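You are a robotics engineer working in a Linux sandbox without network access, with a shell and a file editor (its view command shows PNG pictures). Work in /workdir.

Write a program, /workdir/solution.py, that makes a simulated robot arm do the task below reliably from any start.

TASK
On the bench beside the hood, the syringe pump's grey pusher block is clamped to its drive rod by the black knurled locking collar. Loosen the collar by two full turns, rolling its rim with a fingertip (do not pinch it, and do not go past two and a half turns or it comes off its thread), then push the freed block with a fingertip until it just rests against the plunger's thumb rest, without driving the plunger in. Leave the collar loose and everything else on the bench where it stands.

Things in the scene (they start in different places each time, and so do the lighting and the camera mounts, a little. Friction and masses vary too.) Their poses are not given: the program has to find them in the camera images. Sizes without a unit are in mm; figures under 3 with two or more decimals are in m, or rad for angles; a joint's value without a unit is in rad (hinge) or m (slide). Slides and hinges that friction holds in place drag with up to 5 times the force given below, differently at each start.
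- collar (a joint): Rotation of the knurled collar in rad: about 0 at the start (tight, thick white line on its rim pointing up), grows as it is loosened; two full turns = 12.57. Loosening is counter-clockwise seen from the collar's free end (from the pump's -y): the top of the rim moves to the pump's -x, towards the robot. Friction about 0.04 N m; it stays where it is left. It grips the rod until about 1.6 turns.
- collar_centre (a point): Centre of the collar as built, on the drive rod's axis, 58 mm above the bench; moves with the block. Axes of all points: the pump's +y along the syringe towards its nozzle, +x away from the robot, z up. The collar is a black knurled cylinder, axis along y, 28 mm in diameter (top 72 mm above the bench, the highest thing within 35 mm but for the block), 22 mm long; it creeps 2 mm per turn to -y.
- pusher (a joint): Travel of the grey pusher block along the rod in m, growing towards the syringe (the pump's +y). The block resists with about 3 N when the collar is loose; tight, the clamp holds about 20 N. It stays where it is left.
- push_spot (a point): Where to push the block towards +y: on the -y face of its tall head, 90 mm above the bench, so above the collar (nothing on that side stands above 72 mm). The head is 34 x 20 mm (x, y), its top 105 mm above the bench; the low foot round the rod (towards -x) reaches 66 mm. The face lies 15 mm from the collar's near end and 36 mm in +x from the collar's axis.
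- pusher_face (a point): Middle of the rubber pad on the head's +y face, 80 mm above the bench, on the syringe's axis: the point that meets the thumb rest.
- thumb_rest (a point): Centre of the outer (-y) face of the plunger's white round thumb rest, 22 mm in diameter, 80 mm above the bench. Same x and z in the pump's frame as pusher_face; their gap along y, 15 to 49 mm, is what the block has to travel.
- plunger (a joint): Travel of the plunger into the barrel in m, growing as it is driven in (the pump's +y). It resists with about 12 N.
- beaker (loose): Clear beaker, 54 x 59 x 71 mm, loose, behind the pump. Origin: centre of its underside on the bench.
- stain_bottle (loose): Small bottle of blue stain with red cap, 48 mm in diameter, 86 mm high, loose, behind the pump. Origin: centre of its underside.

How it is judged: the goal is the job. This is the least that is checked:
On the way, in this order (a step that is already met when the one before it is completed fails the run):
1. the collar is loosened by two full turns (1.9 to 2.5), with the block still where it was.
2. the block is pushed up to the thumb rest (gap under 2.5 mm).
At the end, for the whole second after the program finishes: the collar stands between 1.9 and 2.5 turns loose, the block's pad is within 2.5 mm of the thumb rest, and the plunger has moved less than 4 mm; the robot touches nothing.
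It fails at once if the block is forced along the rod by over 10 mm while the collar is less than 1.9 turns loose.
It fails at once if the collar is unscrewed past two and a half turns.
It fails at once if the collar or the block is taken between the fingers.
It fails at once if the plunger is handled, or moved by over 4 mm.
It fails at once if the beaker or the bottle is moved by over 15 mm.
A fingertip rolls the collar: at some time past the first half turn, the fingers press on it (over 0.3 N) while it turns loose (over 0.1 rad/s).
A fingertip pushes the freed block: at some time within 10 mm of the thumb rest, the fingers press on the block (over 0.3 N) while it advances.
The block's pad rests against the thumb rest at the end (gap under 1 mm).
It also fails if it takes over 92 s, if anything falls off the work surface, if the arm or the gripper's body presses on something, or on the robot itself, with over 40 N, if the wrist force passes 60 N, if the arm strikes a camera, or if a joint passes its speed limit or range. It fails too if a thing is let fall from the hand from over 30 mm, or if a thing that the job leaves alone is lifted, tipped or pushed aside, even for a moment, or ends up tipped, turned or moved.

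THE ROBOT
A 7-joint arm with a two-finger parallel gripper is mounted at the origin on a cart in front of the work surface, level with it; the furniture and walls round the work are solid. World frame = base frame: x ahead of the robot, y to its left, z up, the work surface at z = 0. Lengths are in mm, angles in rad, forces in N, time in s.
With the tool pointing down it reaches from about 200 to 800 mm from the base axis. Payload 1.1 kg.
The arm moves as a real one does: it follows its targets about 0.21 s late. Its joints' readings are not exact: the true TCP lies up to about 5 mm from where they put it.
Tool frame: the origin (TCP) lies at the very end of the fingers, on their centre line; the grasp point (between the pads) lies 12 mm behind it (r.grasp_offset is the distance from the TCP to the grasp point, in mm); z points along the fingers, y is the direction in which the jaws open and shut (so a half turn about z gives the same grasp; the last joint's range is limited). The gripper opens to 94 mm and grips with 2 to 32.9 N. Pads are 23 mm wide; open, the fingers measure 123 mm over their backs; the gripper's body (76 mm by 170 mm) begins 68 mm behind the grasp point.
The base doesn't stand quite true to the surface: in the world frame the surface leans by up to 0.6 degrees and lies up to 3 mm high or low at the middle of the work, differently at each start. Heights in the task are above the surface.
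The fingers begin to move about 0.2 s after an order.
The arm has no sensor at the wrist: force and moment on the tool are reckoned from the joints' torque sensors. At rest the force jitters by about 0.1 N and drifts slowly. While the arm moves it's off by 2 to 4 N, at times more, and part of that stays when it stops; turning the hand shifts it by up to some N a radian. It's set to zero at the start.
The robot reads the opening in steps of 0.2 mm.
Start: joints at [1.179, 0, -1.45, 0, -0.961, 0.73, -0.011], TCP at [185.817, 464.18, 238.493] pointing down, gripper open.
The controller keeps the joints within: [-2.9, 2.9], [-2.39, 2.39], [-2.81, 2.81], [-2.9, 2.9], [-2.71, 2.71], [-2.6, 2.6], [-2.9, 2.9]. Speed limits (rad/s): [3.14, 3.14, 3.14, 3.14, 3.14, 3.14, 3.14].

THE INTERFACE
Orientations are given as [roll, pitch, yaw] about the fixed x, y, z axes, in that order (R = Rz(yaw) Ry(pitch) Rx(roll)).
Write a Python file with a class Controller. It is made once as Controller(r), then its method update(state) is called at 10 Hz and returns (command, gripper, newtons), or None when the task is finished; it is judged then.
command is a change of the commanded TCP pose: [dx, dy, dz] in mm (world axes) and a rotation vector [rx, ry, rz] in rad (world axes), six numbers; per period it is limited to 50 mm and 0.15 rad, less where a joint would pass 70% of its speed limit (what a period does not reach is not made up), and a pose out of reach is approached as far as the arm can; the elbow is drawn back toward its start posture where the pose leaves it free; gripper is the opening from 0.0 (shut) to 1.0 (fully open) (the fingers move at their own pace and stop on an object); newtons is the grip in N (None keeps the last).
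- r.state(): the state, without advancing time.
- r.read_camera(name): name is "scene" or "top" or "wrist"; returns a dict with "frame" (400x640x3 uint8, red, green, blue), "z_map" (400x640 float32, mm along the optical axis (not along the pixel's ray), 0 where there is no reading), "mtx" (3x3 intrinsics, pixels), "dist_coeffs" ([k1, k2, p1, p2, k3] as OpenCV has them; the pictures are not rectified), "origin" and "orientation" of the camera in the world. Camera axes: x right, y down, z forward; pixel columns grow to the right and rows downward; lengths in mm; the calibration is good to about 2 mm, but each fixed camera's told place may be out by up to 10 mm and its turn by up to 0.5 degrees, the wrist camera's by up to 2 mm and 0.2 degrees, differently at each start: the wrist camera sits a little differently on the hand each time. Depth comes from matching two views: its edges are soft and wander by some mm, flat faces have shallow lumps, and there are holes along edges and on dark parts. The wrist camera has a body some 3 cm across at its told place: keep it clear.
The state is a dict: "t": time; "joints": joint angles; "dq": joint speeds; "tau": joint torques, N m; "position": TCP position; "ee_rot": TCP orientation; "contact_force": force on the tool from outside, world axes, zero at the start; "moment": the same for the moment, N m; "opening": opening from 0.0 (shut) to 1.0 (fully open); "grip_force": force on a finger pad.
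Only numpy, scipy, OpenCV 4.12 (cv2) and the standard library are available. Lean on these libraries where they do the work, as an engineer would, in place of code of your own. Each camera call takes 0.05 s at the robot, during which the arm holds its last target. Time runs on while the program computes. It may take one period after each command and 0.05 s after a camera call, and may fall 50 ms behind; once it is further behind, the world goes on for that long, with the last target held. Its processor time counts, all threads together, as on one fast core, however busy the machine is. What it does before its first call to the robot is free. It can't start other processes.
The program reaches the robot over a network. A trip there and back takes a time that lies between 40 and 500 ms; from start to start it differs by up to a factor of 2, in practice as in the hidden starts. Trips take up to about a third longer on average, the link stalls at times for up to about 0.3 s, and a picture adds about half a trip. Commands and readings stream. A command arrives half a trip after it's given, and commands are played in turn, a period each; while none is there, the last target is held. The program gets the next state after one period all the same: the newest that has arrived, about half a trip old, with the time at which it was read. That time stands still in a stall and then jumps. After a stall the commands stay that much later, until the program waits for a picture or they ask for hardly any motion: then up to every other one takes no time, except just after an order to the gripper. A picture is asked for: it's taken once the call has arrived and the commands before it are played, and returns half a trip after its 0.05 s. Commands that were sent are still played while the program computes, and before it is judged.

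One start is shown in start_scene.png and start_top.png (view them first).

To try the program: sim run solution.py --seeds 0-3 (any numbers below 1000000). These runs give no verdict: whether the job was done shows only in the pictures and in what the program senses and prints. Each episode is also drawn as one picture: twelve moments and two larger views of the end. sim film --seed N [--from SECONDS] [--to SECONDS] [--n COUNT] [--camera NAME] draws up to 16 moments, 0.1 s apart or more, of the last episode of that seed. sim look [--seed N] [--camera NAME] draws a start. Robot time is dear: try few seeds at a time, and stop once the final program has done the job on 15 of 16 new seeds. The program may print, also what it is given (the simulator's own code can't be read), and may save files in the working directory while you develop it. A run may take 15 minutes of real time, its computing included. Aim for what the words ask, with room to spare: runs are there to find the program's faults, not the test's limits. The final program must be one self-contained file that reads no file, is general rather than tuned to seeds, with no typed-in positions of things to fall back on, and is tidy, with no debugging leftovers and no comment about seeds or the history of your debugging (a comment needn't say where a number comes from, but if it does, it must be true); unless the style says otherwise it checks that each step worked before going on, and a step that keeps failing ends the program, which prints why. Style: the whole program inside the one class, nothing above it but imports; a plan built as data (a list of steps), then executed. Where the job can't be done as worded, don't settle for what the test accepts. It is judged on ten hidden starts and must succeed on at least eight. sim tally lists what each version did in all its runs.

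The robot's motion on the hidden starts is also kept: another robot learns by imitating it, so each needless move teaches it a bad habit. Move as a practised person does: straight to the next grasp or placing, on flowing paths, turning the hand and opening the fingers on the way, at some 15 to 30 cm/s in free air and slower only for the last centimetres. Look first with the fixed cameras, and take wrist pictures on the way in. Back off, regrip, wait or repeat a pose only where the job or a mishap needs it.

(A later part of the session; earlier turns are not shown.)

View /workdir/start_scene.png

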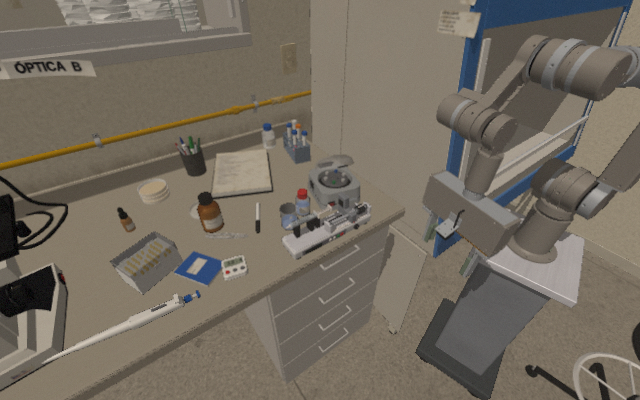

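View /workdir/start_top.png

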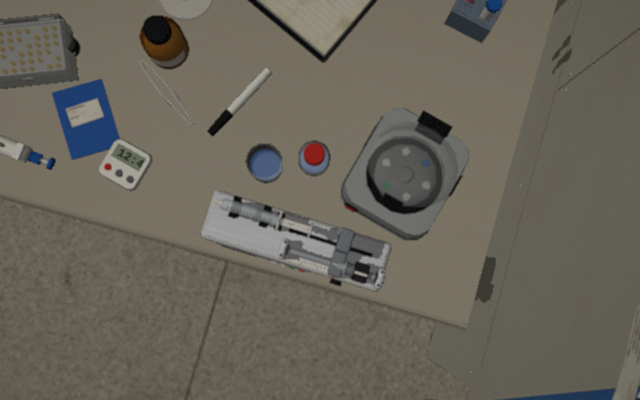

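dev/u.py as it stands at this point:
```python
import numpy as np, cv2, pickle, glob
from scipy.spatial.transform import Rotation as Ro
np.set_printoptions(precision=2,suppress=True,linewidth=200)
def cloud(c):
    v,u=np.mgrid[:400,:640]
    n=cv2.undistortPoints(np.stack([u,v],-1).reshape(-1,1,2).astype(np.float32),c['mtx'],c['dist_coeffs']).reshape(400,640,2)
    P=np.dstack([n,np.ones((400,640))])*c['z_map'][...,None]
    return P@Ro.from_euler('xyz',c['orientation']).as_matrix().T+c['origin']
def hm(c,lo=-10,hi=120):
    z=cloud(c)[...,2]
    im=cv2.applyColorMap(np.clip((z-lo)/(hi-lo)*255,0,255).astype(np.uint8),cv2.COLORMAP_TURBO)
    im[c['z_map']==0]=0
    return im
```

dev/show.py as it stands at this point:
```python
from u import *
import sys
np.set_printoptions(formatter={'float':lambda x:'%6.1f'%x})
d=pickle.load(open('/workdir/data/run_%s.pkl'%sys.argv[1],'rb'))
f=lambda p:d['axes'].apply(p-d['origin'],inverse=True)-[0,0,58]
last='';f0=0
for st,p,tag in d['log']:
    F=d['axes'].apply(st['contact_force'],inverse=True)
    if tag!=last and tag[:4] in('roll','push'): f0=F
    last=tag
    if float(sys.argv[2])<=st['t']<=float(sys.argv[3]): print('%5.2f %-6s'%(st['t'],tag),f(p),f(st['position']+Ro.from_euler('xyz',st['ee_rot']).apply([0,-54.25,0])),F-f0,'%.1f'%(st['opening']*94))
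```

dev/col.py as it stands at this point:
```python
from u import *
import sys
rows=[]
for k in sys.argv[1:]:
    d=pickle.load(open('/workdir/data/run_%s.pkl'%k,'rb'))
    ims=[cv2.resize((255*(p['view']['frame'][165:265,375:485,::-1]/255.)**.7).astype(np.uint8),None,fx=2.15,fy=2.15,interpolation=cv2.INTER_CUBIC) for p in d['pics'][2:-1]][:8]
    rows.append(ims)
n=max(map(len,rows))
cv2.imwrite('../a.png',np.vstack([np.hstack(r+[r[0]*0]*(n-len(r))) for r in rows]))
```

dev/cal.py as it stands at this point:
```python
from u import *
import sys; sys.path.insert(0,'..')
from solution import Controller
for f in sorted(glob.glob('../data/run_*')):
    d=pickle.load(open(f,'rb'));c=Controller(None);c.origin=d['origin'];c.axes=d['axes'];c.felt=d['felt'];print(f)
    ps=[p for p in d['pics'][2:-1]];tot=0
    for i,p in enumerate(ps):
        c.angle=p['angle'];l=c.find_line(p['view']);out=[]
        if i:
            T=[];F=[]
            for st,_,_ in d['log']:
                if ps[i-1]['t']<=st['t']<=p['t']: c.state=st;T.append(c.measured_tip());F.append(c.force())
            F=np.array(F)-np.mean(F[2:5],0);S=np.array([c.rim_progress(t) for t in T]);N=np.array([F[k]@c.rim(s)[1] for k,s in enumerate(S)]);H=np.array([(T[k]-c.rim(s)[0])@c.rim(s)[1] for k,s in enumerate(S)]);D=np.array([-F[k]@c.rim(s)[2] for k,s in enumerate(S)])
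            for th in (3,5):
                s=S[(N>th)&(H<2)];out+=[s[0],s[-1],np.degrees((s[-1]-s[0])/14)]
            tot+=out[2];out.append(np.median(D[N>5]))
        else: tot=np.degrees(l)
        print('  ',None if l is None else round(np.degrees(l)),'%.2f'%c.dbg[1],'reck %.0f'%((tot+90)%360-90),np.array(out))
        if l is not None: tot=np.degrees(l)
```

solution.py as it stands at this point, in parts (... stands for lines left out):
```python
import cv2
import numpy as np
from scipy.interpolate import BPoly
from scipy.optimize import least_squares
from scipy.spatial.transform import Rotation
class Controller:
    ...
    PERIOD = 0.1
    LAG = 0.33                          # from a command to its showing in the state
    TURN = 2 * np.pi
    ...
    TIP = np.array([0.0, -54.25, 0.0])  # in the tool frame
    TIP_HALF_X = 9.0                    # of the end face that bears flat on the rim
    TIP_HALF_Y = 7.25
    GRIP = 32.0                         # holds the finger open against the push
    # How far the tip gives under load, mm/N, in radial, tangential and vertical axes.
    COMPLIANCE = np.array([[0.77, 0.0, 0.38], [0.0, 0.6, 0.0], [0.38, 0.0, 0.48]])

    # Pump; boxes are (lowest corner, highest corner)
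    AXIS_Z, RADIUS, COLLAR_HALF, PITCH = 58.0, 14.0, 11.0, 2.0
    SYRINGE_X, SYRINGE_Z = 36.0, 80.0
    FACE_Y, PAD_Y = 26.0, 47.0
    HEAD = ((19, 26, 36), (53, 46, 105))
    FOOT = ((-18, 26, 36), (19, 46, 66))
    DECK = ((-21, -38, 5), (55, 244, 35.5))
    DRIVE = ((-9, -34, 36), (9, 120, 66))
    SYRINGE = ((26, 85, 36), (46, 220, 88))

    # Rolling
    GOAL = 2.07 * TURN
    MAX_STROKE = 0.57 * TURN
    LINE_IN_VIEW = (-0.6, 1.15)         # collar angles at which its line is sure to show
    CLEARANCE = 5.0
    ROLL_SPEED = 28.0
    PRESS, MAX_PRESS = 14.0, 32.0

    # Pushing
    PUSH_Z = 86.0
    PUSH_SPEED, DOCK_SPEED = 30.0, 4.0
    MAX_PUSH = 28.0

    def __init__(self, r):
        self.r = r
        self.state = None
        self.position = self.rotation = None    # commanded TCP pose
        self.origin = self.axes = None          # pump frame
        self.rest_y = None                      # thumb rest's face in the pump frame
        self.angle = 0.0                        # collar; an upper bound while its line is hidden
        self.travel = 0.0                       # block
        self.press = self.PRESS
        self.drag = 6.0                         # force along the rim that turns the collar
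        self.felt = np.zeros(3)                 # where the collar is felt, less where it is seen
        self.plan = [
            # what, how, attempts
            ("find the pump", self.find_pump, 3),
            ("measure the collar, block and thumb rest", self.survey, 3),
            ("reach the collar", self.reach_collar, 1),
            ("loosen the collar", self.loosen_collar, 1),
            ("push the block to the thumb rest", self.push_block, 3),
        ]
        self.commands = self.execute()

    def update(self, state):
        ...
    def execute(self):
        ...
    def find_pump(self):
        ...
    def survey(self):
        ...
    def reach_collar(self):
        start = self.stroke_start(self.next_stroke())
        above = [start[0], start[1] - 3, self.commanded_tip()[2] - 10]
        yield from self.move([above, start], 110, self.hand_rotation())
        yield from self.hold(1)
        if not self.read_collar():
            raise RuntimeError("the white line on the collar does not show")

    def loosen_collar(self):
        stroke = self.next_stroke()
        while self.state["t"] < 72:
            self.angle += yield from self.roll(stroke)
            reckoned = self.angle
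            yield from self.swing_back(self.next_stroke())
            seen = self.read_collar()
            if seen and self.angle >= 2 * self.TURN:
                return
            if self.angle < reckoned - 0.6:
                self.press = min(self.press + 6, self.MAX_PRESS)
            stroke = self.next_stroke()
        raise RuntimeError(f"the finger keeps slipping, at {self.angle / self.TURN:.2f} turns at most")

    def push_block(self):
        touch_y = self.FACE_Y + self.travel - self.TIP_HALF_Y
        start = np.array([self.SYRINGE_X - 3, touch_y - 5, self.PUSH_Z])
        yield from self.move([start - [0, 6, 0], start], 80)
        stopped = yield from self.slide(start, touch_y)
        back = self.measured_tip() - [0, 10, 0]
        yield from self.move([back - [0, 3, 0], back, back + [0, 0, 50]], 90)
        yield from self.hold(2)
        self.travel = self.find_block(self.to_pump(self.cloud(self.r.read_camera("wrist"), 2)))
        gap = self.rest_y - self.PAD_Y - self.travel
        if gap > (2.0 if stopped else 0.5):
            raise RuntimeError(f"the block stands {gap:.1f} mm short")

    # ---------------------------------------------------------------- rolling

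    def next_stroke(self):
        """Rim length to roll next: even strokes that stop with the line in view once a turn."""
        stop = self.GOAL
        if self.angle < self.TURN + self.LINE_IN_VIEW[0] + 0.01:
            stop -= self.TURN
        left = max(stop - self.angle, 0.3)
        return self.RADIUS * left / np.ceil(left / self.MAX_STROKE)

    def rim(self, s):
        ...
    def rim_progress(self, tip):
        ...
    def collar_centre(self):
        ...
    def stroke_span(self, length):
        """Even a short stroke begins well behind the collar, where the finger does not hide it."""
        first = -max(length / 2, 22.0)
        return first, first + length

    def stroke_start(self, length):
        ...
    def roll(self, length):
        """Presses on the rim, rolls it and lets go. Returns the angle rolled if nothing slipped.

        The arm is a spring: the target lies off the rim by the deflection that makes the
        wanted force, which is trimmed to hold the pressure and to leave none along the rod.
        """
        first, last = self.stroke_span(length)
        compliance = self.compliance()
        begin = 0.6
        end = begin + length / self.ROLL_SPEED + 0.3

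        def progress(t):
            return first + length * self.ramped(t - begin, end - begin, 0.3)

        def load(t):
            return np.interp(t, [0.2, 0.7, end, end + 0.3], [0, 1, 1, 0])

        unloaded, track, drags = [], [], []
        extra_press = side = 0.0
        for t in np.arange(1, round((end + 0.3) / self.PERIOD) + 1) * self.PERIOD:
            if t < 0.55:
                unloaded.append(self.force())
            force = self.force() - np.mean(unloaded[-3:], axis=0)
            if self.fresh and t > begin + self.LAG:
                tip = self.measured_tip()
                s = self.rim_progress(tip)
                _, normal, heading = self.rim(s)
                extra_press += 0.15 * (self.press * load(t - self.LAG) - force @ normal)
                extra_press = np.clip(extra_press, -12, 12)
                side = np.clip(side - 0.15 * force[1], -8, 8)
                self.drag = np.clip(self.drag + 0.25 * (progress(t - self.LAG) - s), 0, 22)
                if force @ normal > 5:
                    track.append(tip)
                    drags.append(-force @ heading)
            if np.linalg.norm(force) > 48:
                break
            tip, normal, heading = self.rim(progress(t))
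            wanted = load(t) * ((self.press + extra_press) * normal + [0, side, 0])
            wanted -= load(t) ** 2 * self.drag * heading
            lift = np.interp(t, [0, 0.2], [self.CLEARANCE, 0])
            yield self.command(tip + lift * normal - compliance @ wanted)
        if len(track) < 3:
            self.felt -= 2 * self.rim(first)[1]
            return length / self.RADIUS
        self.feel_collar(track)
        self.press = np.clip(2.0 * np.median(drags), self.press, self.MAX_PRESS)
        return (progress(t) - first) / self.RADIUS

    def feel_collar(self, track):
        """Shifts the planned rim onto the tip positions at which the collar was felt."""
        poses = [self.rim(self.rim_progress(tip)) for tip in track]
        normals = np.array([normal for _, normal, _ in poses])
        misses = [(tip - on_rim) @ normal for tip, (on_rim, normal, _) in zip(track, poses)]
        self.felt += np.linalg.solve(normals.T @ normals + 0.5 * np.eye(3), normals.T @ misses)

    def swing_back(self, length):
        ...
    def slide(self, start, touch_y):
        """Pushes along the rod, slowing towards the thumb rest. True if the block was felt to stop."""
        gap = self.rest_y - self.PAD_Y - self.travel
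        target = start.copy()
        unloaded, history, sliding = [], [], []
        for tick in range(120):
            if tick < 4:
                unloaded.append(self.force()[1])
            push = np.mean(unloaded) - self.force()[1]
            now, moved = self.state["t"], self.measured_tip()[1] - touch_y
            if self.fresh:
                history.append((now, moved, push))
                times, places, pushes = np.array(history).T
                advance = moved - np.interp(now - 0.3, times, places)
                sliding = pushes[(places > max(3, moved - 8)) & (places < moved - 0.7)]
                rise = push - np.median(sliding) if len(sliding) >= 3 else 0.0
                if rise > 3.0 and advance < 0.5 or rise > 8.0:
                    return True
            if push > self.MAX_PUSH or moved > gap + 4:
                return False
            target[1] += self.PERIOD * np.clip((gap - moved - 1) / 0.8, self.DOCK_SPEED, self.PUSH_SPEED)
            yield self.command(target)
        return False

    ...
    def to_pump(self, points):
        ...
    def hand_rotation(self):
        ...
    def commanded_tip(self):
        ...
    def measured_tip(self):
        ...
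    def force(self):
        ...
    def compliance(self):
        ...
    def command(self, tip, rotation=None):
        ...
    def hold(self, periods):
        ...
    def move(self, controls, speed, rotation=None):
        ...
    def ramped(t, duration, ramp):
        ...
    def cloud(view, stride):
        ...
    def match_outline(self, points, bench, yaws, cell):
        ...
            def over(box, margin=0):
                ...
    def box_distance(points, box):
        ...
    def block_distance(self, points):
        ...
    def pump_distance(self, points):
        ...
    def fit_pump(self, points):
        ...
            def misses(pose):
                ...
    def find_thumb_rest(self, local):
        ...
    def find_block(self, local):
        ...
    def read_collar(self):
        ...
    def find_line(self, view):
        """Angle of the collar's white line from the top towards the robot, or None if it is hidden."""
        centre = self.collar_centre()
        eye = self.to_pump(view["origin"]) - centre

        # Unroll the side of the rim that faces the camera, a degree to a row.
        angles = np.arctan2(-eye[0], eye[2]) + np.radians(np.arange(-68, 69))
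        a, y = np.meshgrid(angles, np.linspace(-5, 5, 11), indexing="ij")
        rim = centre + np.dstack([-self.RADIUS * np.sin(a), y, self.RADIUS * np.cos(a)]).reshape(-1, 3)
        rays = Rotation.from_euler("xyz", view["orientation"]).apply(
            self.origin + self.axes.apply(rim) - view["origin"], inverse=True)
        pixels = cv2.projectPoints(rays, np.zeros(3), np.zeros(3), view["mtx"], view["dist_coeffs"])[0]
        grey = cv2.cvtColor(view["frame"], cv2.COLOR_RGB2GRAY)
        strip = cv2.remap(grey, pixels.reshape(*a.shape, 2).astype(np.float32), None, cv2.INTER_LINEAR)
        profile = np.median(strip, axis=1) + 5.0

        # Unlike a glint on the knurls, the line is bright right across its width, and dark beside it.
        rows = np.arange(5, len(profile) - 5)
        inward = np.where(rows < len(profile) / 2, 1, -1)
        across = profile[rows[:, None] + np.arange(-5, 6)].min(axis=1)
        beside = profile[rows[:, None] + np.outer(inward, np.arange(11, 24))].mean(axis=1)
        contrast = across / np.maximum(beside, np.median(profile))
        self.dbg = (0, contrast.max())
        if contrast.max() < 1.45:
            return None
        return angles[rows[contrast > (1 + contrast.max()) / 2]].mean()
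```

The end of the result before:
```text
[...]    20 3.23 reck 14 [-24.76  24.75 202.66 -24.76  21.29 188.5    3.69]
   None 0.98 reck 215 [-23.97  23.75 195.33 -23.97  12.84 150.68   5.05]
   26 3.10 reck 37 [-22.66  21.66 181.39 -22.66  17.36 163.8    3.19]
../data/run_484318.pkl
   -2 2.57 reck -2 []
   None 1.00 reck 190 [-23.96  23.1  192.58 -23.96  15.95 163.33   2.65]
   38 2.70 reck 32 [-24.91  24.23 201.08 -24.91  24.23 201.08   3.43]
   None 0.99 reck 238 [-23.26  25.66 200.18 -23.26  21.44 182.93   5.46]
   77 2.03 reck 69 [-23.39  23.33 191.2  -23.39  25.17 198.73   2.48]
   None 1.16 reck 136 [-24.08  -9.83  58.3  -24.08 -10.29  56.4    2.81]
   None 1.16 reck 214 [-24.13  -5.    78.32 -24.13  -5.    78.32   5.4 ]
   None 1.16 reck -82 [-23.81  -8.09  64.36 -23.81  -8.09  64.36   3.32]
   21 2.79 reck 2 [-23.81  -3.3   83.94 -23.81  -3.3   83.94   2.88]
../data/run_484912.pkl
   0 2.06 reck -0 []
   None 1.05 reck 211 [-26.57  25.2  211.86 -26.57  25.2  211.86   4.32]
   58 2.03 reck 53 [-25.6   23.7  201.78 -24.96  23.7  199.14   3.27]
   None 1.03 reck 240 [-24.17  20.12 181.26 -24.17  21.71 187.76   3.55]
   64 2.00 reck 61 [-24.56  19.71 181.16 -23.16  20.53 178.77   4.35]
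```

```bash
cd /workdir; python3 - <<'E'
s=open('solution.py').read()
def rep(a,b):
    global s
    assert s.count(a)==1,a
    s=s.replace(a,b)
def between(a,b,new):
    global s
    i=s.index(a);j=s.index(b,i);s=s[:i]+new+s[j:]
rep("FACE_Y, PAD_Y = 26.0, 47.0","FACE_Y, PAD_Y = 26.0, 46.2")
between("    GOAL = ","    CLEARANCE",'''    GOAL = 2.08 * TURN                  # leaves the white line facing the camera
    LIMIT = 2.4 * TURN                  # never rolled past, even if the line is lost
    MAX_STROKE, SEARCH_STROKE = 0.57 * TURN, 0.2 * TURN
    OVERRUN = 3.0                       # rolled while pressing on and letting go
''')
rep("        self.travel = 0.0 ","        self.sighted = 0.0                      # collar, when its line last showed\n        self.resistance = np.inf                # force that slides the block\n        self.travel = 0.0 ")
rep("self.drag = 6.0 ","self.drag = 5.0 ")
rep("        self.state = None\n","        self.state = None\n        self.fresh = True                       # false while the link stalls\n")
rep("self.push_block, 3),\n","self.push_block, 3),\n            (\"leave the plunger where it was\", self.check_plunger, 1),\n")
between("    def loosen_collar","    def push_block",'''    def loosen_collar(self):
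        while self.state["t"] < 72:
            if self.angle > self.LIMIT - 0.4:
                raise RuntimeError("its white line is lost, and another stroke might unscrew it")
            self.angle += yield from self.roll(self.next_stroke())
            reckoned = self.angle
            yield from self.swing_back(self.next_stroke())
            if self.read_collar() and self.angle >= 2 * self.TURN:
                return
            if self.line_overdue() or self.angle < reckoned - 0.6:
                self.press = min(self.press + 6, self.MAX_PRESS)
        raise RuntimeError(f"the finger keeps slipping, at {self.angle / self.TURN:.2f} turns at most")

''')
rep("(2.0 if stopped else 0.5)","(1.0 if stopped else 0.3)")
rep('''mm short")
''','''mm short")

    def check_plunger(self):
        driven = self.travel + self.PAD_Y - self.rest_y
        if driven > 2.0:
            raise RuntimeError(f"the block has driven it in by {driven:.1f} mm")
        yield from ()
''')
between("    def next_stroke","    def rim(",'''    def next_sighting(self):
        """The collar angle at which to stop with the line in view, once in each turn."""
        return self.GOAL if self.sighted > self.TURN / 2 else self.GOAL - self.TURN

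    def line_overdue(self):
        return self.angle > max(self.sighted, self.next_sighting() - 1.0)

    def next_stroke(self):
        """Length of the next stroke: even ones up to the next sighting, short ones if that is overdue."""
        if self.line_overdue():
            angle = min(self.SEARCH_STROKE, self.LIMIT - self.angle)
        else:
            left = max(self.next_sighting() - self.angle, 0.1)
            angle = left / np.ceil(left / self.MAX_STROKE)
        return max(self.RADIUS * angle - self.OVERRUN, 2.0)

''')
rep("max(length / 2, 22.0)","max(length / 2, 21.0)")
between("            if self.fresh and t > begin + self.LAG:","            if np.linalg.norm(force) > 48",'''            tip = self.measured_tip()
            _, normal, heading = self.rim(self.rim_progress(tip))
            if self.fresh and t > begin and force @ normal > 3:
                track.append(tip)
                drags.append(-force @ heading)
            if self.fresh and t > begin + self.LAG:
                extra_press += 0.15 * (self.press * load(t - self.LAG) - force @ normal)
                extra_press = np.clip(extra_press, -12, 12)
                side = np.clip(side - 0.15 * force[1], -8, 8)
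                self.drag = np.clip(self.drag + 0.12 * (-force @ heading - self.drag), 3, 18)
                self.press = np.clip(1.8 * self.drag, self.press, self.MAX_PRESS)
''')
rep("                drags.append(-force @ heading)\n","")
rep("unloaded, track, drags = [], [], []","unloaded, track = [], []")
between("        if len(track) < 3:","    def feel_collar",'''        if len(track) < 3:
            return 0.0
        self.feel_collar(track)
        return np.ptp([self.rim_progress(tip) for tip in track]) / self.RADIUS

''')
rep("PRESS, MAX_PRESS = 14.0, 32.0","PRESS, MAX_PRESS = 14.0, 28.0")
rep("unloaded, history, sliding = [], [], []","unloaded, history = [], []")
rep("""                rise = push - np.median(sliding) if len(sliding) >= 3 else 0.0
                if rise > 3.0 and advance < 0.5 or rise > 8.0:""","""                if len(sliding) >= 3:
                    self.resistance = np.median(sliding)
                rise = push - self.resistance
                if (rise > 3.0 and advance < 0.5) or rise > 8.0:""")
rep("moved > gap + 4:","moved > gap + 4.5:")
open('solution.py','w').write(s)
E
cat >> dev/tail.py <<'E'
    def loosen_collar(s):
        yield from super().loosen_collar()
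    def check_plunger(s):
        yield from super().check_plunger()
        if INSPECT:
            yield from s.move([[60,s.rest_y+50,135]],80); yield from s.hold(6); s.r.read_camera('wrist')
E
cat > dev/go.sh <<'E'
cd /workdir; (cat solution.py dev/tail.py; echo "INSPECT=${2:-0}") > dev/logged.py; sim run dev/logged.py --seeds $1 | grep -v -e 'match' -e drawn
E
cat > dev/insp.py <<'E'
from u import *
import sys; sys.path.insert(0,'..')
from solution import Controller
ims=[]
for f in sorted(glob.glob('../data/run_*')):
    d=pickle.load(open(f,'rb'));c=Controller(None);c.origin=d['origin'];c.axes=d['axes']
    L=lambda i,k=2:c.to_pump(c.cloud(d['pics'][i]['view'],k))
    def blk(i):
        l=L(i);l=l[(abs(c.block_distance(l))<3)&(l[:,2]>45)]
        from scipy.optimize import least_squares
        return least_squares(lambda y:c.block_distance(l-[0,y[0],0]),[0.01],loss='soft_l1',f_scale=.3).x[0]
    t=L(0,1);t=t[(t[:,2]>135)&(t[:,2]<220)&(abs(t[:,1])<90)&(t[:,0]>0)]
    print(f,'block before/after rolling %.2f %.2f'%(blk(2),blk(-3)),'lid x %.0f'%np.sort(t[:,0])[5])
    im=d['pics'][-1]['view']['frame'][150:235,270:400,::-1]
    ims.append(cv2.resize(im,None,fx=4,fy=4,interpolation=cv2.INTER_CUBIC))
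while len(ims)%3: ims.append(ims[0]*0)
cv2.imwrite('../a.png',np.vstack([np.hstack(ims[i:i+3]) for i in range(0,len(ims),3)]))
E
mkdir -p data/old; mv data/run_* data/old; sh dev/go.sh 2,4,5,6,7,8 1; cd dev; python3 insp.py
```

View /workdir/a.png

```text
seed 2: ran (30.18 s, 0.2 s of it while the program computed)
  peaks (forces smoothed over 0.04 s; joint_speed as a share of its limit): {'wrist_N': 24.42, 'joint_speed': 0.61}
  printed:
    fit [459.8 378.9  95.5] [ 0.006  0.006 -0.299] gap 28.1
    t 3.3 reck 0 -> 2 True press 14.0 drag 5.0 [0. 0. 0.] [3.16]
    t 7.0 reck 146 -> 146 False press 14.0 drag 3.3 [-1.4  0.  -1. ] [1.]
    t 10.0 reck 255 -> 255 False press 14.0 drag 6.1 [-1.3  0.  -0.9] [1.09]
    t 13.2 reck 377 -> 400 True press 14.0 drag 5.2 [-1.4  0.  -0.8] [2.94]
    t 16.8 reck 535 -> 535 False press 14.0 drag 4.0 [-1.3  0.  -0.9] [1.16]
    t 19.7 reck 627 -> 627 False press 14.0 drag 3.9 [-1.3  0.  -0.9] [1.16]
    t 22.8 reck 733 -> 748 True press 14.0 drag 4.9 [-1.4  0.  -0.9] [2.86]
    slide True tip gap 0.62
    seen gap 0.19
    Done: collar 2.08 turns loose, block pushed 27.9 mm to the thumb rest
    log 459698
seed 4: ran (31.27 s, 0.18 s of it while the program computed)
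  peaks (forces smoothed over 0.04 s; joint_speed as a share of its limit): {'wrist_N': 19.66, 'joint_speed': 0.6}
  printed:
    fit [462.6 395.  101. ] [-0.006  0.007 -0.296] gap 37.8
    t 3.1 reck 0 -> -2 True press 14.0 drag 5.0 [0. 0. 0.] [2.33]
    t 6.9 reck 140 -> 140 False press 14.0 drag 3.0 [ 0.6  0.  -1.5] [1.06]
    t 10.0 reck 247 -> 247 False press 14.0 drag 3.8 [ 1.1  0.  -1.6] [1.16]
    t 13.2 reck 371 -> 393 True press 14.0 drag 5.4 [ 0.8  0.  -1.6] [2.52]
    t 16.8 reck 525 -> 525 False press 14.0 drag 4.7 [ 1.1  0.  -1.7] [1.03]
    t 19.7 reck 629 -> 629 False press 14.0 drag 5.6 [ 1.   0.  -1.7] [1.14]
    t 22.6 reck 728 -> 746 True press 14.0 drag 4.0 [ 1.   0.  -1.7] [2.51]
    slide True tip gap -1.62
    seen gap -0.82
    Done: collar 2.07 turns loose, block pushed 38.6 mm to the thumb rest
    log 484318
seed 5: ran (31.0 s, 0.24 s of it while the program computed)
  peaks (forces smoothed over 0.04 s; joint_speed as a share of its limit): {'wrist_N': 25.56, 'joint_speed': 0.59}
  printed:
    fit [463.5 416.8  94. ] [ 0.003  0.008 -0.282] gap 35.4
    t 3.1 reck 0 -> 6 True press 14.0 drag 5.0 [0. 0. 0.] [3.4]
    t 6.9 reck 212 -> 212 False press 14.0 drag 4.9 [1.1 0.  0.4] [0.96]
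    t 10.5 reck 347 -> 355 True press 14.0 drag 4.7 [1.4 0.  0.5] [2.92]
    t 14.3 reck 496 -> 496 False press 14.0 drag 3.4 [1.4 0.  0.5] [0.98]
    t 17.3 reck 603 -> 603 False press 14.0 drag 4.3 [1.3 0.  0.5] [1.12]
    t 20.6 reck 733 -> 761 True press 14.0 drag 4.7 [1.3 0.  0.6] [3.28]
    slide True tip gap 1.83
    seen gap 1.01
    slide True tip gap 1.86
    seen gap 0.74
    Done: collar 2.11 turns loose, block pushed 34.7 mm to the thumb rest
    log 451562
seed 6: ran (30.87 s, 0.18 s of it while the program computed)
  peaks (forces smoothed over 0.04 s; joint_speed as a share of its limit): {'wrist_N': 20.88, 'joint_speed': 0.59}
  printed:
    fit [464.6 384.8 102.1] [-0.002  0.01  -0.268] gap 33.5
    t 3.4 reck 0 -> 5 True press 14.0 drag 5.0 [0. 0. 0.] [3.6]
    t 7.2 reck 151 -> 151 False press 14.0 drag 3.9 [ 0.1  0.  -3.4] [1.02]
    t 10.1 reck 253 -> 253 False press 14.0 drag 3.9 [ 0.3  0.  -3.4] [1.35]
    t 13.3 reck 373 -> 388 True press 14.0 drag 4.3 [ 0.1  0.  -3.5] [3.11]
    t 17.1 reck 522 -> 522 False press 14.0 drag 4.5 [ 0.   0.  -3.4] [1.02]
    t 20.1 reck 620 -> 620 False press 14.0 drag 4.6 [ 0.2  0.  -3.4] [1.02]
    t 23.4 reck 734 -> 756 True press 14.0 drag 4.2 [-0.1  0.  -3.5] [3.35]
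    slide True tip gap 0.64
    seen gap 0.60
    Done: collar 2.10 turns loose, block pushed 32.9 mm to the thumb rest
    log 468117
seed 7: ran (30.2 s, 0.18 s of it while the program computed)
  peaks (forces smoothed over 0.04 s; joint_speed as a share of its limit): {'wrist_N': 20.44, 'joint_speed': 0.59}
  printed:
    fit [460.7 415.5  98.4] [ 0.007 -0.002 -0.284] gap 32.3
    t 3.1 reck 0 -> 1 True press 14.0 drag 5.0 [0. 0. 0.] [3.84]
    t 6.9 reck 176 -> 176 False press 14.0 drag 4.3 [-0.2  0.  -2.2] [1.03]
    t 9.7 reck 265 -> 265 False press 14.0 drag 4.7 [ 0.2  0.  -2. ] [1.16]
    t 12.7 reck 360 -> 385 True press 14.0 drag 6.3 [-0.1  0.  -2. ] [4.04]
    t 16.5 reck 520 -> 520 False press 14.0 drag 4.8 [ 0.1  0.  -2. ] [1.01]
    t 19.4 reck 623 -> 623 False press 14.0 drag 3.9 [ 0.  0. -2.] [1.16]
    t 22.4 reck 735 -> 752 True press 14.0 drag 4.1 [ 0.   0.  -1.9] [3.73]
    slide True tip gap -0.67
    seen gap -0.15
    Done: collar 2.09 turns loose, block pushed 32.4 mm to the thumb rest
    log 465947
seed 8: ran (31.3 s, 0.19 s of it while the program computed)
  peaks (forces smoothed over 0.04 s; joint_speed as a share of its limit): {'wrist_N': 21.35, 'joint_speed': 0.58}
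  printed:
    fit [464.7 417.4  97. ] [-0.004  0.007 -0.235] gap 42.0
    t 3.3 reck 0 -> -2 True press 14.0 drag 5.0 [0. 0. 0.] [2.7]
    t 7.1 reck 180 -> 180 False press 14.0 drag 4.7 [-0.3  0.  -1.4] [1.01]
    t 9.8 reck 265 -> 265 False press 14.0 drag 4.2 [-0.3  0.  -1.2] [0.98]
    t 12.8 reck 374 -> 380 True press 14.0 drag 5.3 [-0.3  0.  -1.1] [3.22]
    t 16.5 reck 513 -> 513 False press 14.0 drag 3.9 [-0.3  0.  -1.2] [1.04]
    t 19.4 reck 614 -> 614 False press 14.0 drag 4.7 [-0.4  0.  -1.3] [1.05]
    t 22.6 reck 729 -> 759 True press 14.0 drag 5.1 [-0.5  0.  -1.2] [3.46]
    slide True tip gap -0.53
    seen gap -0.06
    Done: collar 2.11 turns loose, block pushed 42.0 mm to the thumb rest
    log 455317
6 run
../data/run_451562.pkl block before/after rolling -0.26 0.43 lid x 114
../data/run_455317.pkl block before/after rolling -0.36 -0.61 lid x 107
../data/run_459698.pkl block before/after rolling -0.25 -0.41 lid x 108
../data/run_465947.pkl block before/after rolling -0.48 -0.28 lid x 117
../data/run_468117.pkl block before/after rolling -0.14 -0.36 lid x 101
../data/run_484318.pkl block before/after rolling -0.49 -0.21 lid x 96
```

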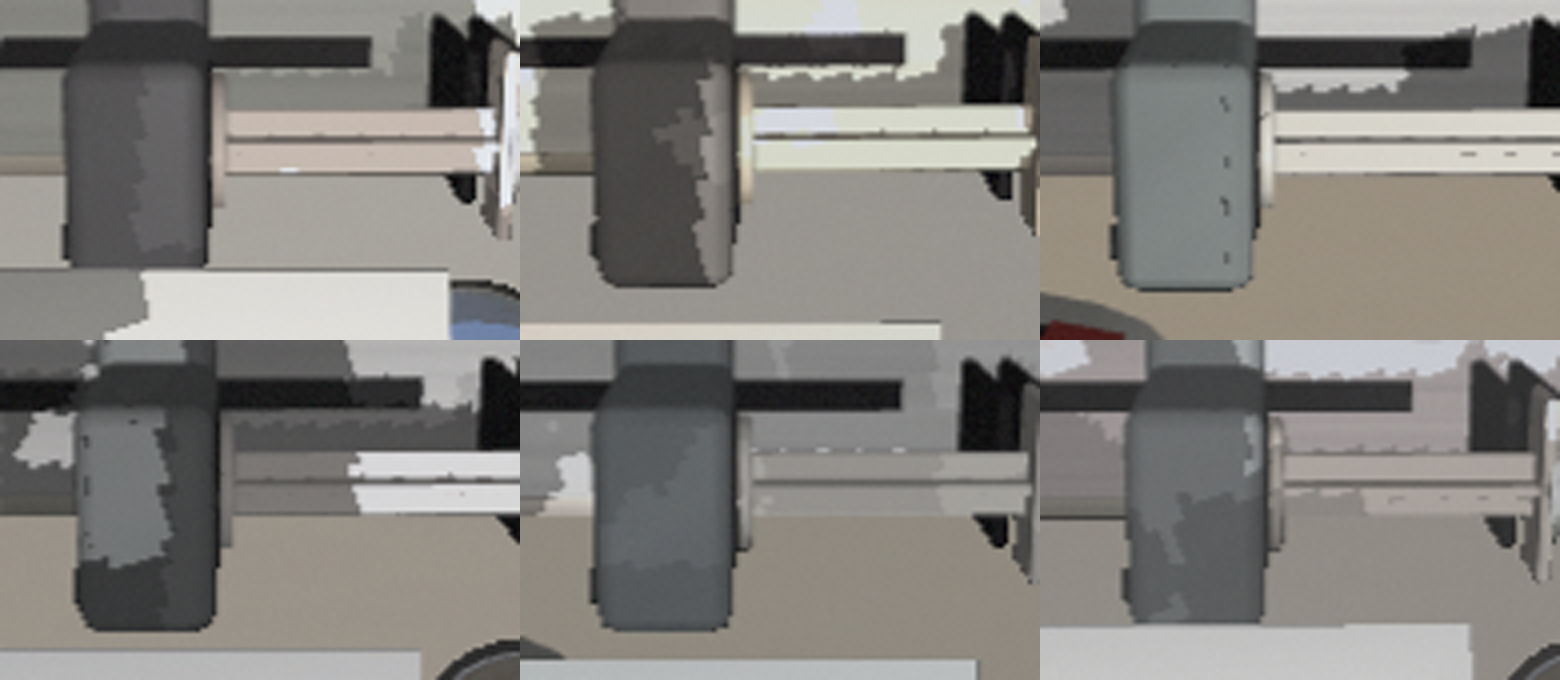

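```bash
cd /workdir/dev; python3 show.py 484318 3.5 6.8; python3 show.py 468117 13.8 17;  python3 show.py 451562 3.6 6.6; python3 col.py 468117 451562 484318; python3 - <<'E'
from u import *
import sys; sys.path.insert(0,'..')
s=open('../solution.py').read().replace("self.dbg = (0, contrast.max())","self.dbg=(profile,contrast)");exec(s)
d=pickle.load(open('../data/run_468117.pkl','rb'));c=Controller(None);c.origin=d['origin'];c.axes=d['axes'];p=d['pics'][4];c.angle=p['angle'];c.find_line(p['view']);print(*c.dbg)
E
```

View /workdir/a.png

```text
 3.57 roll1  [  16.5   -1.2    5.7] [  24.4    0.1   11.1] [   1.9    1.2    1.2] 94.0
 3.67 roll1  [  14.4   -1.6    4.6] [  23.7   -0.8    8.2] [   2.1    2.3    0.3] 94.0
 3.77 roll1  [  12.3   -2.0    3.6] [  23.5   -1.3    5.6] [   2.7    2.8    4.1] 94.0
 3.85 roll1  [   9.8   -2.5    3.0] [  23.3   -1.4    5.4] [   3.7    2.8    4.8] 94.0
 3.97 roll1  [   8.9   -2.8    3.5] [  21.9   -1.0    5.9] [  10.1    0.8    3.5] 94.0
 3.97 roll1  [   7.4   -3.4    4.3] [  21.9   -1.0    5.9] [  10.1    0.8    3.5] 94.0
 3.97 roll1  [   5.7   -4.0    5.0] [  21.9   -1.0    5.9] [  10.1    0.8    3.5] 94.0
 4.28 roll1  [   4.5   -4.6    5.6] [  20.2   -0.7    7.5] [  14.6   -1.5    9.0] 94.0
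 4.37 roll1  [   3.5   -5.1    6.1] [  19.8   -0.7    7.8] [  14.9   -2.2    9.7] 94.0
 4.47 roll1  [   1.4   -5.4    6.2] [  19.2   -0.7    8.4] [  14.1   -2.3   10.4] 94.0
 4.58 roll1  [  -1.2   -5.8    6.2] [  18.1   -0.7    9.3] [  12.7   -2.3   11.2] 94.0
 4.67 roll1  [  -3.9   -6.1    6.0] [  16.6   -0.8   10.1] [  11.2   -2.0   10.9] 94.0
 4.77 roll1  [  -6.8   -6.5    5.8] [  15.1   -0.9   11.0] [   9.6   -1.3   11.7] 94.0
 4.88 roll1  [  -9.6   -6.8    5.7] [  13.4   -0.9   12.3] [   7.9   -1.4   14.1] 94.0
 4.97 roll1  [ -12.4   -6.8    5.7] [  10.7   -1.1   12.6] [   5.4    1.0   14.4] 94.0
 5.08 roll1  [ -14.8   -6.8    5.7] [   7.5   -1.1   12.6] [   4.4    1.6   13.7] 94.0
 5.17 roll1  [ -15.7   -6.7    5.6] [   4.9   -1.2   12.4] [   4.9    2.6   11.2] 94.0
 5.27 roll1  [ -16.4   -6.4    5.5] [   2.4   -1.2   12.4] [   5.1    1.8   13.8] 94.0
 5.38 roll1  [ -16.6   -5.8    5.1] [  -0.6   -1.3   12.5] [   4.4    2.6   13.6] 94.0
 5.47 roll1  [ -16.6   -5.1    4.7] [  -3.3   -1.3   12.5] [   4.9    2.8   13.9] 94.0
 5.58 roll1  [ -16.4   -4.7    4.4] [  -5.8   -1.4   12.5] [   4.3    2.4   13.6] 94.0
 5.67 roll1  [ -16.3   -4.5    4.3] [  -7.3   -1.4   12.4] [   3.8    2.0   13.7] 94.0
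 5.78 roll1  [ -17.3   -2.8    5.9] [  -8.6   -1.4   12.4] [   3.1    1.2   14.6] 94.0
 5.87 roll1  [ -18.7   -1.3    7.2] [  -9.2   -1.3   12.3] [   3.2   -0.2   15.9] 94.0
 5.97 roll1  [ -20.4    0.0    8.1] [  -9.7   -1.3   12.2] [   2.2   -1.4   16.6] 94.0
 6.07 back   [ -21.2   -0.1   10.8] [ -10.0   -1.2   12.2] [   2.1   -1.9   16.5] 94.0
 6.17 back   [ -17.2   -0.4   18.0] [ -10.3   -1.2   12.1] [   2.1   -2.8   16.5] 94.0
 6.28 back   [  -5.9   -0.6   21.7] [ -11.7   -1.1   11.7] [   2.2    1.1    5.1] 94.0
 6.38 back   [   6.1   -0.7   22.0] [ -13.5   -0.7   11.3] [   3.5   -1.7    4.9] 94.0
 6.47 back   [  17.7   -0.8   19.4] [ -16.3   -0.8   10.8] [   2.0    0.7    2.4] 94.0
 6.58 back   [  23.8   -0.8   13.7] [ -21.0   -2.6    9.1] [   0.0    0.8    0.3] 94.0
 6.67 back   [  24.0   -0.8   10.9] [ -19.8   -0.7   13.5] [   1.5   -0.0   -0.4] 94.0
 6.78 back   [  24.0   -0.8   10.9] [ -14.5    1.6   18.9] [   1.1    0.9    0.3] 94.0
13.82 roll4  [  17.8   -2.8    4.3] [  22.7   -1.9    9.9] [   0.3   -0.7    0.6] 94.0
13.93 roll4  [  15.8   -3.4    3.0] [  23.3   -1.3   10.0] [   0.7   -1.3   -0.1] 94.0
14.01 roll4  [  13.7   -4.0    1.8] [  23.8   -0.7   10.1] [   1.0   -1.1    0.1] 94.0
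14.10 roll4  [  11.6   -4.5    0.6] [  23.4   -1.3    7.7] [   0.6    0.1    0.3] 94.0
14.21 roll4  [   9.1   -5.1   -0.3] [  22.3   -2.7    4.2] [   2.0    1.9    3.4] 94.0
14.32 roll4  [   8.2   -5.4    0.2] [  21.2   -2.7    4.6] [   6.4    1.6    3.4] 94.0
14.41 roll4  [   6.8   -5.8    1.0] [  20.5   -2.4    4.9] [  11.2    0.6    5.6] 94.0
14.52 roll4  [   5.4   -6.1    1.9] [  20.1   -2.5    5.1] [  12.7    0.5    6.5] 94.0
14.59 roll4  [   4.1   -6.2    2.6] [  19.6   -2.5    5.5] [  12.9    0.6    7.6] 94.0
14.59 roll4  [   2.5   -6.2    2.9] [  19.6   -2.5    5.5] [  12.9    0.6    7.6] 94.0
14.59 roll4  [  -0.3   -6.2    2.9] [  19.6   -2.5    5.5] [  12.9    0.6    7.6] 94.0
14.92 roll4  [  -2.9   -6.2    3.0] [  16.2   -2.4    8.1] [  10.3   -1.2   10.9] 94.0
15.03 roll4  [  -5.7   -6.2    3.0] [  15.6   -2.4    8.5] [  10.1   -1.3   11.4] 94.0
15.12 roll4  [  -8.5   -6.2    3.0] [  14.7   -2.4    8.9] [   9.8   -1.2   11.8] 94.0
15.22 roll4  [ -11.3   -6.2    3.1] [  13.2   -2.5    9.6] [   9.4   -1.2   13.6] 94.0
15.32 roll4  [ -14.0   -6.1    3.2] [  10.6   -2.5   10.8] [   6.7   -0.8   15.4] 94.0
15.43 roll4  [ -15.6   -5.8    3.5] [   7.0   -2.5   10.8] [   5.9    0.1   16.4] 94.0
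15.52 roll4  [ -16.5   -5.6    3.5] [   4.2   -2.5   10.6] [   5.1   -0.6   16.2] 94.0
15.60 roll4  [ -17.3   -5.2    3.2] [   2.0   -2.5   10.6] [   5.4   -1.0   15.5] 94.0
15.70 roll4  [ -17.7   -4.8    2.8] [  -0.8   -2.6   10.7] [   5.4    0.1   15.9] 94.0
15.82 roll4  [ -17.8   -4.5    2.5] [  -4.3   -2.6   10.7] [   5.8    0.3   14.4] 94.0
15.92 roll4  [ -17.7   -4.0    3.1] [  -6.4   -2.7   10.7] [   5.8   -0.2   14.0] 94.0
16.02 roll4  [ -17.6   -3.1    4.7] [  -7.9   -2.7   10.7] [   5.8   -1.7   14.3] 94.0
16.12 roll4  [ -18.1   -2.5    5.9] [  -9.1   -2.6   10.6] [   5.0   -2.9   16.1] 94.0
16.23 roll4  [ -18.8   -2.2    6.4] [  -9.8   -2.5   10.5] [   4.2   -5.0   17.8] 94.0
16.32 back   [ -19.6   -2.3    9.1] [ -10.4   -2.5   10.4] [   3.9   -6.0   18.9] 94.0
16.43 back   [ -16.0   -2.6   16.1] [ -11.0   -2.5   10.4] [   3.8   -6.6   19.4] 93.8
16.50 back   [  -5.2   -2.8   19.9] [ -11.8   -2.5   10.2] [   3.8   -3.9   15.2] 94.0
16.62 back   [   6.4   -2.8   20.2] [ -13.4   -2.0    9.8] [   4.1    0.5    4.1] 94.0
16.72 back   [  17.6   -2.9   17.4] [ -14.7   -2.6    9.5] [   5.0    1.7    3.7] 94.0
16.82 back   [  23.3   -2.9   11.8] [ -17.2   -4.0   12.7] [   0.9   -0.2   -0.8] 94.0
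16.92 back   [  23.4   -2.9    9.0] [ -14.1   -1.3   17.7] [  -0.0    0.7   -0.7] 94.0
 3.61 roll1  [  16.3   -1.3    6.0] [  24.7    0.1   12.5] [   0.3   -1.2   -1.1] 94.0
 3.68 roll1  [  14.2   -1.8    4.9] [  24.2   -0.6   10.6] [   0.6   -1.2   -0.8] 94.0
 3.83 roll1  [  12.1   -2.2    3.9] [  23.7   -1.1    7.1] [   3.4   -3.2    4.9] 94.0
 3.92 roll1  [   9.5   -2.7    3.2] [  23.2   -0.7    6.6] [   7.7   -6.0    7.0] 94.0
 4.01 roll1  [   8.6   -3.0    3.7] [  22.9   -0.7    6.6] [  10.3   -6.8    8.1] 94.0
 4.12 roll1  [   7.2   -3.6    4.5] [  22.9   -0.7    6.6] [  12.8   -6.6    9.5] 94.0
 4.22 roll1  [   6.3   -4.5    5.4] [  22.7   -0.8    6.7] [  15.4   -6.5    9.3] 94.0
 4.33 roll1  [   5.3   -5.0    6.3] [  22.5   -0.8    6.8] [  17.6   -5.6    8.0] 94.0
 4.42 roll1  [   4.3   -5.2    7.2] [  22.2   -0.9    7.1] [  19.0   -4.8    8.4] 94.0
 4.50 roll1  [   2.0   -5.2    7.6] [  21.5   -1.0    8.0] [  18.0   -3.9    9.5] 94.0
 4.62 roll1  [  -0.7   -5.2    7.9] [  20.2   -0.8    9.7] [  16.5   -4.0   10.6] 94.0
 4.72 roll1  [  -3.3   -5.4    8.1] [  19.0   -0.8   10.9] [  15.2   -5.5   11.7] 94.0
 4.83 roll1  [  -6.0   -5.5    8.3] [  17.2   -0.8   12.0] [  14.0   -5.0   13.5] 94.0
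 4.92 roll1  [  -8.6   -5.8    8.5] [  15.0   -0.9   13.1] [  11.8   -5.7   15.7] 94.0
 5.03 roll1  [ -11.3   -5.6    8.9] [  11.3   -0.9   14.8] [   6.6   -2.6   18.1] 94.0
 5.12 roll1  [ -13.7   -5.6    9.1] [   6.5   -1.0   14.6] [   4.7   -2.3   17.8] 94.0
 5.22 roll1  [ -16.0   -5.6    8.9] [   3.4   -1.0   14.5] [   5.4   -3.4   20.4] 94.0
 5.32 roll1  [ -18.2   -5.7    8.0] [   0.6   -1.1   14.6] [   5.7   -3.0   18.6] 94.0
 5.42 roll1  [ -20.3   -5.7    6.5] [  -2.2   -1.1   14.7] [   6.1   -2.6   17.5] 94.0
 5.53 roll1  [ -21.7   -6.1    5.0] [  -5.0   -1.2   14.6] [   6.3   -4.5   17.4] 94.0
 5.62 roll1  [ -22.4   -6.7    3.9] [  -7.2   -1.2   14.5] [   6.6   -6.1   18.5] 94.0
 5.72 roll1  [ -22.1   -6.3    4.3] [  -9.5   -1.3   14.3] [   5.5   -6.4   21.5] 94.0
 5.80 roll1  [ -20.7   -3.8    6.2] [ -11.8   -1.3   13.3] [   4.8   -2.5    7.1] 94.0
 5.92 roll1  [ -20.1   -1.4    7.7] [ -17.6   -1.7    9.1] [  -1.9    0.2   10.6] 94.0
 6.03 roll1  [ -20.2   -0.0    8.5] [ -21.5   -2.6    5.9] [  -3.8    2.9    6.1] 94.0
 6.12 back   [ -20.9   -0.2   11.3] [ -21.8   -2.5    5.8] [  -2.0    2.1    5.4] 94.0
 6.22 back   [ -17.4   -0.6   18.8] [ -22.0   -2.5    5.9] [  -1.2    1.5    4.9] 94.0
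 6.33 back   [  -6.1   -0.9   23.2] [ -22.2   -1.9    6.5] [  -0.6   -0.7    2.2] 94.0
 6.42 back   [   6.1   -1.1   23.9] [ -22.1   -1.7    7.5] [  -0.5    0.7   -1.2] 94.0
 6.52 back   [  18.0   -1.2   21.3] [ -20.0   -0.2   11.9] [   2.3    1.6   -0.1] 94.0
[66. 66. 66. 66. 66. 66. 65. 66. 65. 65. 66. 66. 66. 66. 64. 62. 60. 57. 55. 52. 49. 48. 48. 48. 47. 46. 45. 42. 38. 37. 41. 46. 47. 46. 45. 42. 39. 37. 38. 41. 45. 50. 48. 47. 42. 38. 35. 34. 38.
 47. 52. 53. 51. 43. 37. 36. 38. 45. 53. 61. 65. 61. 54. 42. 35. 36. 41. 53. 62. 65. 63. 55. 46. 37. 34. 35. 42. 53. 57. 57. 51. 42. 37. 33. 35. 40. 46. 51. 53. 50. 46. 38. 32. 37. 41. 45. 50. 51.
 51. 48. 39. 32. 37. 45. 49. 48. 49. 47. 45. 43. 40. 36. 35. 40. 45. 49. 48. 48. 47. 49. 50. 51. 51. 50. 49. 49. 49. 48. 47. 48. 47. 47. 48. 49. 49. 50. 50.] [1.33 1.35 1.35 1.35 1.33 1.29 1.25 1.19 1.15 1.08 1.02 1.   1.   1.   0.98 0.96 0.94 0.88 0.79 0.77 0.77 0.77 0.77 0.77 0.77 0.77 0.77 0.77 0.77 0.77 0.77 0.77 0.77 0.75 0.74 0.75 0.73 0.71 0.71
 0.71 0.68 0.66 0.64 0.64 0.65 0.68 0.71 0.71 0.75 0.75 0.73 0.71 0.71 0.73 0.73 0.73 0.73 0.73 0.73 0.73 0.73 0.73 0.73 0.73 0.71 0.71 0.71 0.69 0.68 0.69 0.71 0.71 0.71 0.69 0.66 0.64 0.62 0.62
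 0.63 0.66 0.69 0.69 0.67 0.67 0.65 0.63 0.63 0.65 0.67 0.67 0.67 0.67 0.67 0.67 0.67 0.67 0.67 0.67 0.67 0.67 0.67 0.67 0.73 0.73 0.73 0.73 0.73 0.73 0.73 0.73 0.73 0.73 0.73 0.83 0.94 0.98 0.98
 0.98 0.98 0.98 0.98 0.98 0.98 0.98 0.98 0.98 0.98]
```

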